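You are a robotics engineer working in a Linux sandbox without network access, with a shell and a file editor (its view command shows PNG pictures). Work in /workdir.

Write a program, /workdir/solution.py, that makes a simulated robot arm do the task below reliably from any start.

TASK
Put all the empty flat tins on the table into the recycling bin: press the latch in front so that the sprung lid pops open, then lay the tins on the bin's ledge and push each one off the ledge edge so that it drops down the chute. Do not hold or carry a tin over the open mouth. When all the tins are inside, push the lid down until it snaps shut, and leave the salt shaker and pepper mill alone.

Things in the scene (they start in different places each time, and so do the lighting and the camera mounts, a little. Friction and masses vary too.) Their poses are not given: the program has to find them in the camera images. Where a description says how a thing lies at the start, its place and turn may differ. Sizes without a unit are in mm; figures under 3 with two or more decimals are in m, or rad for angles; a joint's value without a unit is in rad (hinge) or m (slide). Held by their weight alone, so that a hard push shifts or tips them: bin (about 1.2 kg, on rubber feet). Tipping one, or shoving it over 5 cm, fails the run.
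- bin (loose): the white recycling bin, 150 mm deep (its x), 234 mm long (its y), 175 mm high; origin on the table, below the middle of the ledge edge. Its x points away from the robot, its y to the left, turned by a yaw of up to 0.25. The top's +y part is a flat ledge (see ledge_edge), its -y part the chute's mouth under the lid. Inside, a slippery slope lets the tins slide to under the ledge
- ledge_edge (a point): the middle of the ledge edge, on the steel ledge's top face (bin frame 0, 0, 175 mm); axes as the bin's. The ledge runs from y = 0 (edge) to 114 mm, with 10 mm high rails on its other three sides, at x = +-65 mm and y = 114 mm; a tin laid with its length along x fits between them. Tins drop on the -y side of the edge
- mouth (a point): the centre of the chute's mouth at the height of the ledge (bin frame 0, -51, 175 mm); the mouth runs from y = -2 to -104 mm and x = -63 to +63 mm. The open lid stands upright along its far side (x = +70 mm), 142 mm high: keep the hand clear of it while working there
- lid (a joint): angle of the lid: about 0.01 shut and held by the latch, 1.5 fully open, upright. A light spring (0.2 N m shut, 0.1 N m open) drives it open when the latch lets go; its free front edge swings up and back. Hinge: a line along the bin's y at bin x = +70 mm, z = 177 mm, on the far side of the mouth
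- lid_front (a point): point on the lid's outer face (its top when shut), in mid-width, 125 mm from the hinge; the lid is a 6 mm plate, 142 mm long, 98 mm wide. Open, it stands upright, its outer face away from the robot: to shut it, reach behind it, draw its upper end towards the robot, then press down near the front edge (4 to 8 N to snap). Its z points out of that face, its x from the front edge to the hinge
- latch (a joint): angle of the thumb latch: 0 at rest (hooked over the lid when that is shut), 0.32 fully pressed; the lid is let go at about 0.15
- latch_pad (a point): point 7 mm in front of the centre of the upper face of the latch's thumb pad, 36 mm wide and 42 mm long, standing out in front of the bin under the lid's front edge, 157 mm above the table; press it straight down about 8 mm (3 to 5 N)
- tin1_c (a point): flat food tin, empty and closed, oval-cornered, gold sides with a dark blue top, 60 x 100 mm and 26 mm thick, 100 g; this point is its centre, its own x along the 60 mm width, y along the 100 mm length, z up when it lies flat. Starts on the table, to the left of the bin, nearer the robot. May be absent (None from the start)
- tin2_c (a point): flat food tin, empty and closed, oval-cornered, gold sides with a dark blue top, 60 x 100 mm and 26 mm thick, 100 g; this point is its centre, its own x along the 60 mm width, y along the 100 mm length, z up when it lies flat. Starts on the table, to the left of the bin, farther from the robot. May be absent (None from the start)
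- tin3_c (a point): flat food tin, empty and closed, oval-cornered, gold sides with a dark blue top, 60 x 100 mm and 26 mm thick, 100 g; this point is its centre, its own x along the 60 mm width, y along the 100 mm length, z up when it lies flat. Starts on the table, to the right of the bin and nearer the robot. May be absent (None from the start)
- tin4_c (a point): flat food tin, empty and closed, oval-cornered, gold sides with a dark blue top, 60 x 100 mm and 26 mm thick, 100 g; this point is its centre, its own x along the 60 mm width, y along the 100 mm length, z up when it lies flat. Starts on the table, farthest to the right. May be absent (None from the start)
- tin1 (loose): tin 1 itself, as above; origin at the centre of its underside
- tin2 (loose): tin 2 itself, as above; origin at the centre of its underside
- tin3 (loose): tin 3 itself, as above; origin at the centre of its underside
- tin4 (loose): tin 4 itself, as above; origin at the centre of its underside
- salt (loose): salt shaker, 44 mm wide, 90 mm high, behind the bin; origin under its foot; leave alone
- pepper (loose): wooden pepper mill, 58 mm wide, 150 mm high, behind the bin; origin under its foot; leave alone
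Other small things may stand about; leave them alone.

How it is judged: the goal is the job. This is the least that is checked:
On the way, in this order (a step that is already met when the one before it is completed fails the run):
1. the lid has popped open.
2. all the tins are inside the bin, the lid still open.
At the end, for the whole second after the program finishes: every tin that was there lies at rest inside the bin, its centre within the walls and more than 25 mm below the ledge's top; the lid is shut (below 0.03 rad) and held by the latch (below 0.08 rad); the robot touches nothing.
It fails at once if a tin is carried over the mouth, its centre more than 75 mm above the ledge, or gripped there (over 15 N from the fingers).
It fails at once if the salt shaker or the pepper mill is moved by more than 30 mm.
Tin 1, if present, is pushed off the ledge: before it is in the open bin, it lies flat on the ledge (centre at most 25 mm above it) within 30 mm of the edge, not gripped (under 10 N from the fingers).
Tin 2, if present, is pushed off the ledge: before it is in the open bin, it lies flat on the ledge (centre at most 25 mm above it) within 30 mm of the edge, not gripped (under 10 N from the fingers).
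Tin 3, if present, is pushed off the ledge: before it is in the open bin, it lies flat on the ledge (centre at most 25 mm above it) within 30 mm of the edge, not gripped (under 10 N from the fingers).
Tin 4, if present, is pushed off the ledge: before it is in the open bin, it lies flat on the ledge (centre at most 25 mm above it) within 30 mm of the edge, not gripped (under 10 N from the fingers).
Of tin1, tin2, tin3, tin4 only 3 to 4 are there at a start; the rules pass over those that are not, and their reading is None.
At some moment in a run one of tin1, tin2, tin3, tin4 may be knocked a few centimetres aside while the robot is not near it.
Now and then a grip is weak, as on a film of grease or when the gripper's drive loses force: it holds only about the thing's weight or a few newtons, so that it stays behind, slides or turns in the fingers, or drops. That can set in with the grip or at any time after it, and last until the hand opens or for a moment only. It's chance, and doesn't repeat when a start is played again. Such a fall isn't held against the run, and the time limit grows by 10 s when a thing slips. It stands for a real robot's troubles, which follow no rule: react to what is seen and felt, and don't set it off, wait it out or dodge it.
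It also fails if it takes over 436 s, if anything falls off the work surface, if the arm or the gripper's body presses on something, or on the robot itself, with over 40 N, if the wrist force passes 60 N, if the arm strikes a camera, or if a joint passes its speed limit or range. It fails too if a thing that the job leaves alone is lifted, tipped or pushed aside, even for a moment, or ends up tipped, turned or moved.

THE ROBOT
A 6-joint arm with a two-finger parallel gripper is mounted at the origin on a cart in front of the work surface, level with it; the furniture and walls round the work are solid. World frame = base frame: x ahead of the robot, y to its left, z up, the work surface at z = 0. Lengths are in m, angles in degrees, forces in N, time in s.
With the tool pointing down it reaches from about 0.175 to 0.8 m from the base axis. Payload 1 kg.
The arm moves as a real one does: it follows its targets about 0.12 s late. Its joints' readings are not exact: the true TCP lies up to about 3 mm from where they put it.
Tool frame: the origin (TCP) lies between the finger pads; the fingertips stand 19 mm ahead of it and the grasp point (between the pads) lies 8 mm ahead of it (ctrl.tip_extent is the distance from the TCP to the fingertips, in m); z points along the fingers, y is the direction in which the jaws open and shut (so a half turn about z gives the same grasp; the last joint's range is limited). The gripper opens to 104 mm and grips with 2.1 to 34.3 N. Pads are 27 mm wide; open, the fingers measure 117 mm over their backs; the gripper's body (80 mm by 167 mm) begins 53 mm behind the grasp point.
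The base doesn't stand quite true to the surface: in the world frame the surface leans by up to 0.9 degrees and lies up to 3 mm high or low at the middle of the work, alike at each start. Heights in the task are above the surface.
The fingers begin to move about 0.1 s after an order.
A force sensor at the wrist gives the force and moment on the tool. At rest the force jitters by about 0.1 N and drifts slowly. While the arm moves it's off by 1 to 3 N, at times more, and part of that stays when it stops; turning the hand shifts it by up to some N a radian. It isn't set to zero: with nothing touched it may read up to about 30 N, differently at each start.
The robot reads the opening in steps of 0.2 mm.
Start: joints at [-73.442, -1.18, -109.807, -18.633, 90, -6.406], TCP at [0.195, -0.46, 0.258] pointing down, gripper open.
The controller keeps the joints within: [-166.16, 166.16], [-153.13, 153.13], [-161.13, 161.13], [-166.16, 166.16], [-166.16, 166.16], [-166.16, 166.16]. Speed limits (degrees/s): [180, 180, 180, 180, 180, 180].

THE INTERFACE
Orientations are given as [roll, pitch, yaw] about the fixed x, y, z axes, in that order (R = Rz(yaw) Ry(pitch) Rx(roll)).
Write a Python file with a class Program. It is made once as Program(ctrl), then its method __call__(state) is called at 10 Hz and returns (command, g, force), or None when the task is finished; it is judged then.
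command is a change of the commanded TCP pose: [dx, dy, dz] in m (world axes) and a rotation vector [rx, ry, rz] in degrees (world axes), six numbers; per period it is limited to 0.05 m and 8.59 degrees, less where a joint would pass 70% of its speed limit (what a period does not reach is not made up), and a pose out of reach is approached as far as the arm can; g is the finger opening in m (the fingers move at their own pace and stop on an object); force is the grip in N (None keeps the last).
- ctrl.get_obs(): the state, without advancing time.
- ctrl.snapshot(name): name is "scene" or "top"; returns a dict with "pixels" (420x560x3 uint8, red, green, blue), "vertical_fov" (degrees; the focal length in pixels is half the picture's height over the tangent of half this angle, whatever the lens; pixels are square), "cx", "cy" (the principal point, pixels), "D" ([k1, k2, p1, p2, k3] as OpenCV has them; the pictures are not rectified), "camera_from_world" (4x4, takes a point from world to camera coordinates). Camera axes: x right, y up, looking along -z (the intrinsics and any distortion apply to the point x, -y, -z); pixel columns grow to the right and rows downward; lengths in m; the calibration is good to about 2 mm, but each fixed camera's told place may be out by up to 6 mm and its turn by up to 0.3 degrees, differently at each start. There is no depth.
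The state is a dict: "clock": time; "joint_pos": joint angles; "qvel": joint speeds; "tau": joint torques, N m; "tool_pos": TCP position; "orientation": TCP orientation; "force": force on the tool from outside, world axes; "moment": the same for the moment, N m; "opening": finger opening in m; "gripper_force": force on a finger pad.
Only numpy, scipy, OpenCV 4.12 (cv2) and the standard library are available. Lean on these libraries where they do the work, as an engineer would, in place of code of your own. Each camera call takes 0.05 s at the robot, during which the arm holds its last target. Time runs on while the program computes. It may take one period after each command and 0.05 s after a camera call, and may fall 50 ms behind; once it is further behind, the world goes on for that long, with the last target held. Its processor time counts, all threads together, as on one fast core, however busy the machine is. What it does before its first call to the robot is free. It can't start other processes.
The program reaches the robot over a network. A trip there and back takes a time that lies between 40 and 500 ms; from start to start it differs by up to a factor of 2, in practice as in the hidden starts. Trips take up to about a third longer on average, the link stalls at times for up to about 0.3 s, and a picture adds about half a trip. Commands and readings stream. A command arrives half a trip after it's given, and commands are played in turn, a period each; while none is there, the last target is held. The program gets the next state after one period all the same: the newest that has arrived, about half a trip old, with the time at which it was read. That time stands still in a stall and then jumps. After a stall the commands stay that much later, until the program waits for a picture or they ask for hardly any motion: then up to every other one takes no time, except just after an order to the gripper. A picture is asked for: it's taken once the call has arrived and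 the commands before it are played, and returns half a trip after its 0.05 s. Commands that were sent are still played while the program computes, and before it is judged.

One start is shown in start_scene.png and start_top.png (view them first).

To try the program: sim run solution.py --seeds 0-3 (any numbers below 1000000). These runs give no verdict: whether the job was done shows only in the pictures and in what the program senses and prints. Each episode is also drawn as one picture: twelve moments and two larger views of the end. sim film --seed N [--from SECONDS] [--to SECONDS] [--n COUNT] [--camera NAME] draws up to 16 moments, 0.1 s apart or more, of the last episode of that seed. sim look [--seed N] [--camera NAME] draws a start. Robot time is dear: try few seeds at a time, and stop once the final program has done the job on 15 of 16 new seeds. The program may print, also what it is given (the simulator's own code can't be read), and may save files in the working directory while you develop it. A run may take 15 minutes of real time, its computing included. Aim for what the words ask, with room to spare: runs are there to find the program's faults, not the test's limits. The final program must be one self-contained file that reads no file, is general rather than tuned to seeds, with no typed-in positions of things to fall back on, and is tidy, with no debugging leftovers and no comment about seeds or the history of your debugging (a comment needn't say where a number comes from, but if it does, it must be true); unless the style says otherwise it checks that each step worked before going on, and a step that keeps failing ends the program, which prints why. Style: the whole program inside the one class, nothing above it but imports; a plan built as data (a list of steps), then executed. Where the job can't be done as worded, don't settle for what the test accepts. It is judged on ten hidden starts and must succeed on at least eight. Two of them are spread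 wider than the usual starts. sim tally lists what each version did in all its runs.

View /workdir/start_scene.png

View /workdir/start_top.png

```bash
cd /workdir; ls -la; sim --help; sim run --help; sim look --help; sim film --help; nproc; python3 -c "import cv2,scipy,numpy;print(cv2.__version__,scipy.__version__,numpy.__version__)"
```

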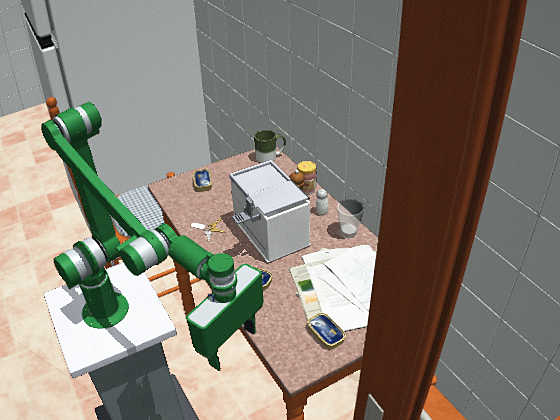

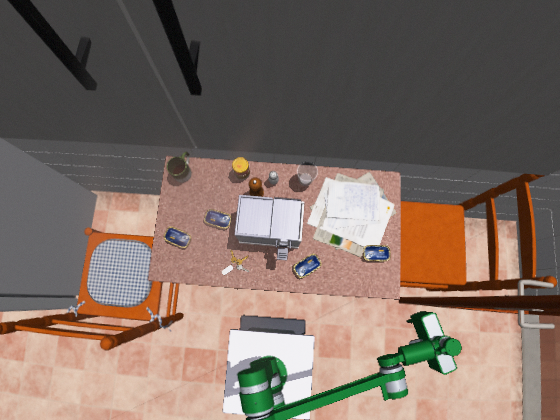

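```text
total 780
drwxr-xr-x  3 agent agent   4096 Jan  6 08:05 .
drwxr-xr-x 23 root  root    4096 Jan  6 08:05 ..
drwxr-xr-x  2 agent agent   4096 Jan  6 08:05 pics
-rw-r--r--  1 agent agent 425538 Jan  1  1970 start_scene.png
-rw-r--r--  1 agent agent 359042 Jan  1  1970 start_top.png
usage: sim [-h] {run,look,film,tally} ...

positional arguments:
  {run,look,film,tally}

options:
  -h, --help            show this help message and exit
usage: sim run [-h] [--seeds SEEDS] [--film] program

positional arguments:
  program

options:
  -h, --help     show this help message and exit
  --seeds SEEDS
  --film
usage: sim look [-h] [--seed SEED] [--camera CAMERA]

options:
  -h, --help       show this help message and exit
  --seed SEED
  --camera CAMERA
usage: sim film [-h] [--seed SEED] [--from START] [--to STOP] [--n N]
                [--camera CAMERA]

options:
  -h, --help       show this help message and exit
  --seed SEED
  --from START
  --to STOP
  --n N
  --camera CAMERA
4
4.12.0 1.16.1 2.3.5
```

```bash
cd /workdir; mkdir -p data; cat > probe.py <<'E'
import numpy as np, pickle, time, os
class Program:
    def __init__(s,ctrl):
        s.c=ctrl
    def __call__(s,st):
        d={n:s.c.snapshot(n) for n in ("top","scene")}
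        d['st']=st
        k=len(os.listdir('/workdir/data'))
        pickle.dump(d,open('/workdir/data/s%03d_%d.pkl'%(k,os.getpid()),'wb'))
        print(st, s.c.tip_extent, [a for a in dir(s.c) if a[0]!='_'])
        for n in ("top","scene"): print({k:v for k,v in d[n].items() if k!='pixels'})
        return None
E
time sim run probe.py --seeds 0-1; ls data pics; sim look --seed 2; sim look --seed 2 --camera top
```

```text
seed 0: ran (2.34 s)
  peaks (forces smoothed over 0.04 s; joint_speed as a share of its limit): {'wrist_N': 0.27, 'joint_speed': 0.0}
  printed:
    {'clock': 0.0, 'joint_pos': array([ -73.56189847,   -1.09884404, -110.02534508,  -18.33893111,
             89.9050176 ,   -6.41658476]), 'qvel': array([ 0.05647173, -0.10796589,  0.0822501 , -0.60487749, -0.04564004,
           -0.00103434]), 'tau': array([ 5.60465578e-02, -8.33474604e+00,  9.13564173e+00, -1.82988207e+00,
            1.20430043e-02,  5.27739939e-03]), 'tool_pos': array([ 0.1932243 , -0.45892438,  0.25410541]), 'orientation': array([179.97127972,   0.59450395, -67.14497569]), 'force': array([  8.38597091,  16.15582087, -27.06342214]), 'moment': array([ 0.50831461, -0.03164887,  0.13921492]), 'gripper_force': 0.0, 'opening': 0.103812} 0.019 ['PlanningError', 'get_obs', 'snapshot', 'tip_extent']
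    {'vertical_fov': 59.3097871992562, 'cx': 274.3855689357997, 'cy': 209.74518544139343, 'D': array([-0.08457052,  0.        ,  0.        ,  0.        ,  0.        ]), 'camera_from_world': array([[ 0.01316103, -0.99988054, -0.00810543,  0.01918475],
           [ 0.98135763,  0.01136198,  0.1918544 , -0.59812717],
           [-0.19173939, -0.01047932,  0.98138993, -1.33651822],
           [ 0.        ,  0.        ,  0.        ,  1.        ]])}
    {'vertical_fov': 42.30650538494539, 'cx': 281.39869668673396, 'cy': 205.66781618824507, 'D': array([-0.21663438,  0.        ,  0.        ,  0.        ,  0.        ]), 'camera_from_world': array([[ 0.86835738, -0.49432477, -0.03998107, -0.47976557],
           [ 0.33175933,  0.51907562,  0.78771584, -0.28619393],
           [-0.36863426, -0.69728295,  0.61474   , -1.44674951],
           [ 0.        ,  0.        ,  0.        ,  1.        ]])}
seed 1: ran (2.07 s)
  peaks (forces smoothed over 0.04 s; joint_speed as a share of its limit): {'wrist_N': 0.27, 'joint_speed': 0.0}
  printed:
    {'clock': 0.0, 'joint_pos': array([ -73.56137638,   -1.09836557, -110.02607318,  -18.33945079,
             89.90516508,   -6.4152038 ]), 'qvel': array([-0.00946883, -0.0614824 ,  0.09631409, -0.56916   ,  0.13785194,
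            0.0821675 ]), 'tau': array([ 0.05886588, -8.35179444,  9.14207639, -1.82795132,  0.02640962,
            0.01218396]), 'tool_pos': array([ 0.19322843, -0.45892076,  0.25409634]), 'orientation': array([179.97148871,   0.59516936, -67.14583382]), 'force': array([  2.41636349, -15.37473285,  -6.97793867]), 'moment': array([0.03911402, 0.00407986, 0.01307273]), 'gripper_force': 0.0, 'opening': 0.103812} 0.019 ['PlanningError', 'get_obs', 'snapshot', 'tip_extent']
    {'vertical_fov': 59.3097871992562, 'cx': 274.3855689357997, 'cy': 209.74518544139343, 'D': array([-0.08457052,  0.        ,  0.        ,  0.        ,  0.        ]), 'camera_from_world': array([[-0.0190726 , -0.99977625, -0.00914759,  0.0206274 ],
           [ 0.98564068, -0.02033666,  0.16762718, -0.56378229],
           [-0.16777571, -0.00581915,  0.98580802, -1.3463919 ],
           [ 0.        ,  0.        ,  0.        ,  1.        ]])}
    {'vertical_fov': 42.30650538494539, 'cx': 281.39869668673396, 'cy': 205.66781618824507, 'D': array([-0.21663438,  0.        ,  0.        ,  0.        ,  0.        ]), 'camera_from_world': array([[ 0.87209692, -0.48907294, -0.01595669, -0.50534826],
           [ 0.31082822,  0.52848278,  0.78999479, -0.29566228],
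           [-0.37793224, -0.69391181,  0.61290588, -1.42400909],
           [ 0.        ,  0.        ,  0.        ,  1.        ]])}
2 run
data:
s000_882.pkl
s001_881.pkl

pics:
picture: /workdir/pics/look_1.png
picture: /workdir/pics/look_2.png

real	0m13.078s
user	0m0.037s
sys	0m0.015s
```

```bash
cd /workdir; sed -i '/print/d' probe.py; rm data/*; cat > probe.py <<'E'
import numpy as np, pickle, time, os
class Program:
    def __init__(s,ctrl):
        s.c=ctrl
    def __call__(s,st):
        d={n:s.c.snapshot(n) for n in ("top","scene")}
        d['top2']=s.c.snapshot('top')
        d['st']=st
        k='%08x'%(int(abs(d['top']['camera_from_world'][0,3])*1e9))
        pickle.dump(d,open('/workdir/data/%s.pkl'%k,'wb'))
        print("KEY",k)
        return None
E
sim run probe.py --seeds 0-15 > probe.log; python3 - <<'E'
import re,os
t=open('/workdir/probe.log').read()
for s,k in re.findall(r'seed (\d+):.*?KEY (\w+)',t,re.S):
    os.rename(f'/workdir/data/{k}.pkl',f'/workdir/data/s{s}.pkl')
E
ls data pics; tail -8 probe.log
cat > mont.py <<'E'
import pickle,cv2,numpy as np
for cam,(x0,y0,x1,y1) in (('top',(130,130,430,320)),('scene',(120,110,420,400))):
  for b in range(2 if cam=='scene' else 4):
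    n=8 if cam=='scene' else 4
    ims=[cv2.resize(pickle.load(open(f'data/s{s}.pkl','rb'))[cam]['pixels'][y0:y1,x0:x1,::-1],None,fx=3 if cam=='top' else 1.6,fy=3 if cam=='top' else 1.6,interpolation=cv2.INTER_CUBIC) for s in range(b*n,b*n+n)]
    cv2.imwrite(f'm_{cam}{b}.png',np.vstack([np.hstack(ims[:n//2]),np.hstack(ims[n//2:])]))
E
python3 mont.py
```

View /workdir/m_top0.png

View /workdir/m_scene0.png

```text
data:
s0.pkl
s1.pkl
s10.pkl
s11.pkl
s12.pkl
s13.pkl
s14.pkl
s15.pkl
s2.pkl
s3.pkl
s4.pkl
s5.pkl
s6.pkl
s7.pkl
s8.pkl
s9.pkl

pics:
look_1.png
look_2.png
  peaks (forces smoothed over 0.04 s; joint_speed as a share of its limit): {'wrist_N': 0.27, 'joint_speed': 0.0}
  printed:
    KEY 0094ae6a
seed 15: ran (2.73 s)
  peaks (forces smoothed over 0.04 s; joint_speed as a share of its limit): {'wrist_N': 0.27, 'joint_speed': 0.0}
  printed:
    KEY 0127cf11
16 run
```

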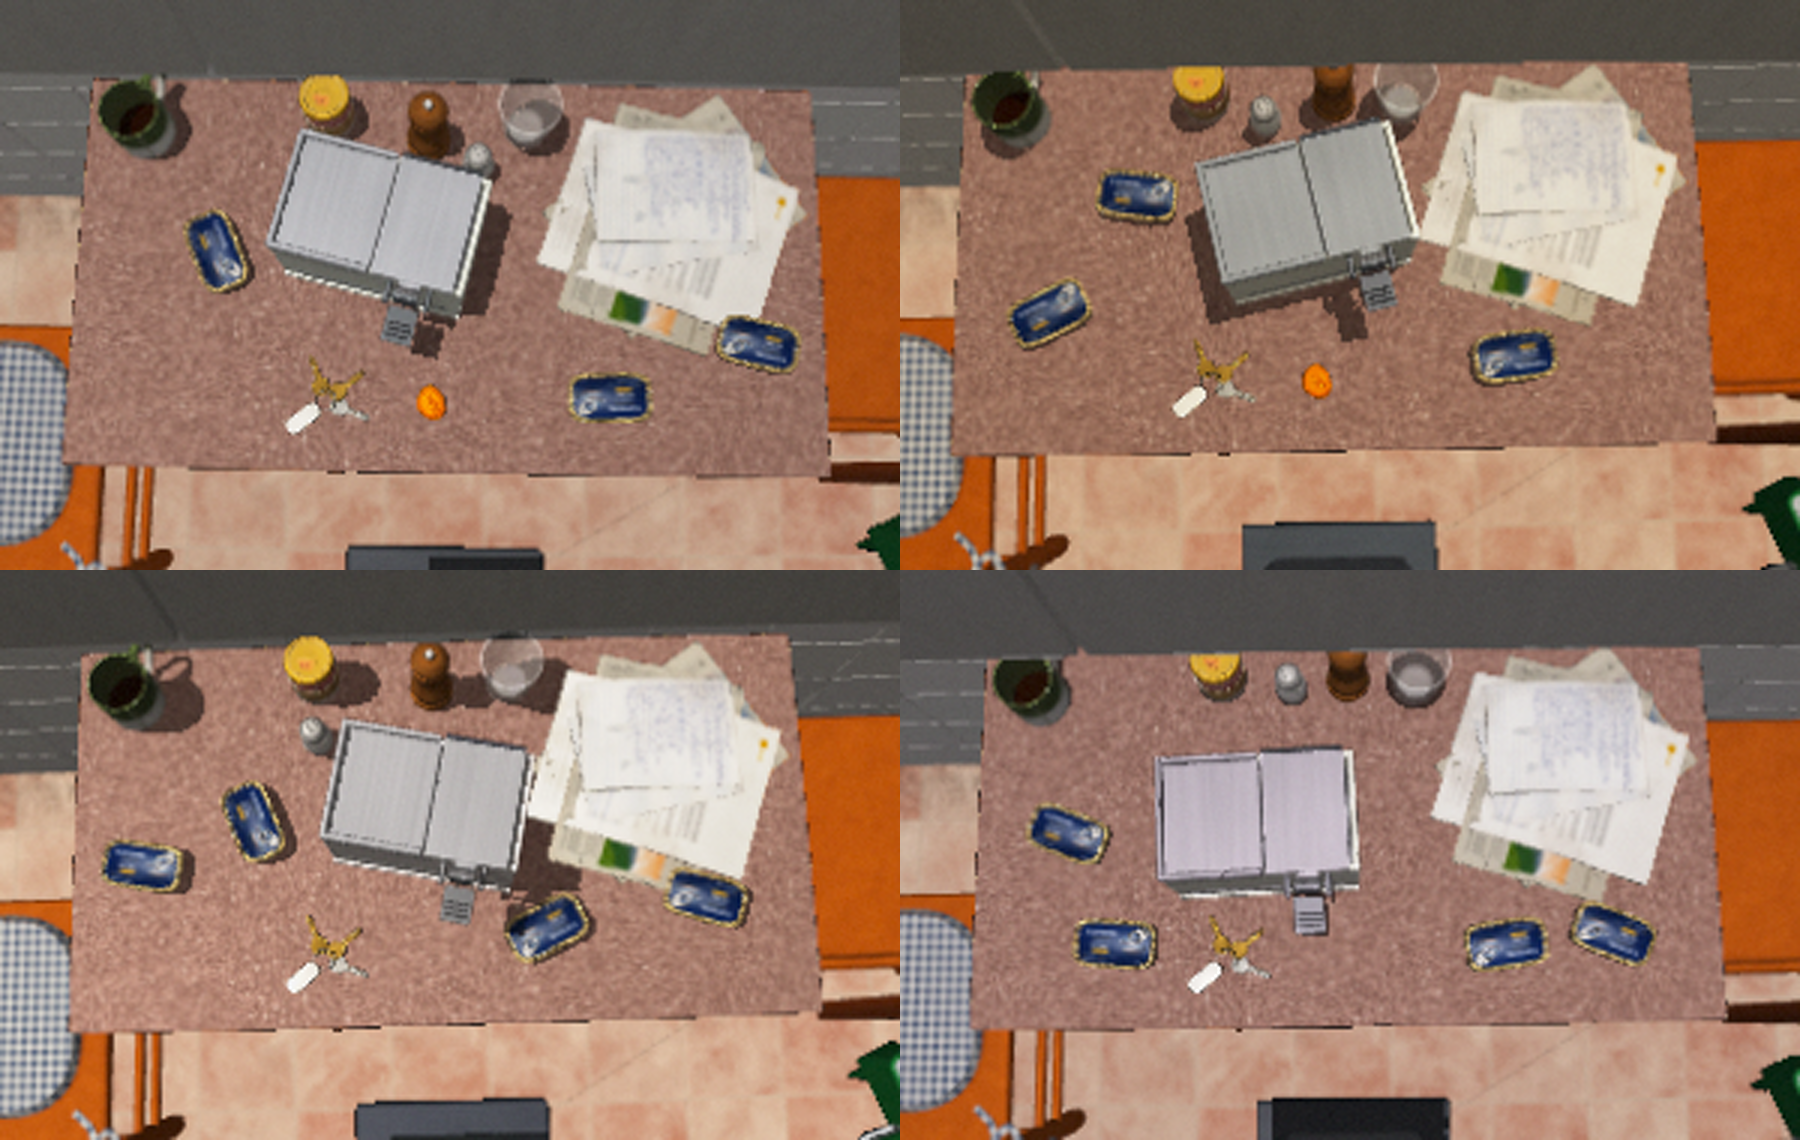

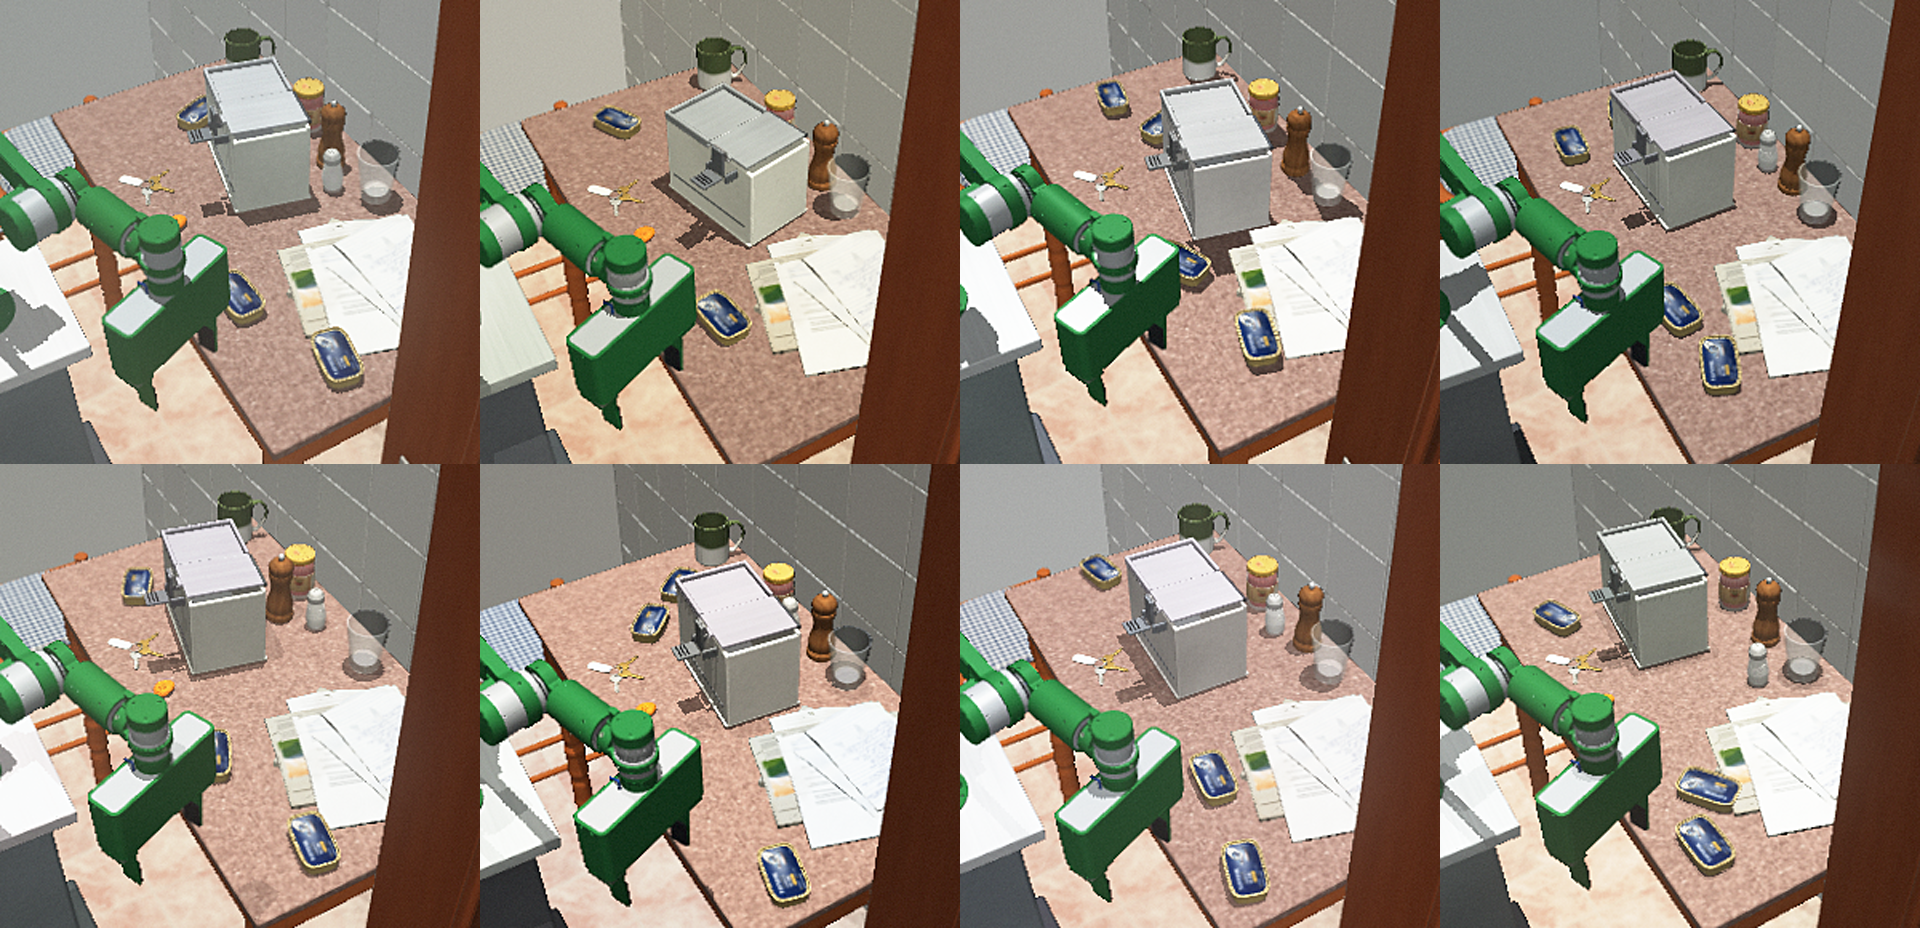

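```bash
cd /workdir; cat > vis.py <<'E'
import pickle,cv2,numpy as np
def load(s): return pickle.load(open(f'/workdir/data/s{s}.pkl','rb'))
def proj(c,P):
    P=np.asarray(P,float);sh=P.shape[:-1];P=P.reshape(-1,3)
    T=c['camera_from_world'];Q=P@T[:3,:3].T+T[:3,3]
    x=Q[:,0]/-Q[:,2];y=Q[:,1]/Q[:,2];r=x*x+y*y
    f=210/np.tan(np.radians(c['vertical_fov'])/2);k=1+c['D'][0]*r
    return np.stack([f*x*k+c['cx'],f*y*k+c['cy']],-1).reshape(*sh,2)
def rect(c,z,xr=(.2,.85),yr=(-.6,.55),res=.002):
    X,Y=np.meshgrid(np.arange(xr[1],xr[0],-res),np.arange(yr[1],yr[0],-res),indexing='ij')
    uv=proj(c,np.stack([X,Y,0*X+z],-1)).astype(np.float32)
    return cv2.remap(c['pixels'],uv[...,0],uv[...,1],cv2.INTER_CUBIC)
if __name__=='__main__':
    ims=[]
    for s in range(16):
        d=load(s);im=rect(d['top'],.026,res=.0025)[...,::-1].copy()
        for x in np.arange(.3,.85,.1): cv2.line(im,(0,int((.85-x)/.0025)),(8,int((.85-x)/.0025)),(0,255,0))
        for y in np.arange(-.5,.55,.1): cv2.line(im,(int((.55-y)/.0025),250),(int((.55-y)/.0025),260),(0,255,0) if abs(y)>.01 else (0,0,255))
        ims.append(im)
    cv2.imwrite('m.png',np.vstack([np.hstack(ims[i:i+4]) for i in range(0,16,4)]))
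    ims=[]
    for s in range(6):
        d=load(s)
        ims.append(np.vstack([rect(d[n],.18,(.35,.72),(-.16,.22),.0012)[...,::-1] for n in('top','scene')]))
    cv2.imwrite('m2.png',np.hstack(ims))
    for n in('top','scene'): print(np.linalg.inv(d[n]['camera_from_world'])[:3,3])
    print(np.std(d['top']['pixels'].astype(float)-d['top2']['pixels']))
E
python3 vis.py
```

View /workdir/m.png

View /workdir/m2.png

```text
[ 3.07085922e-01 -5.25250290e-04  1.44881922e+00]
[-0.01484859 -1.06974981  1.09707244]
2.1727073140535498
```

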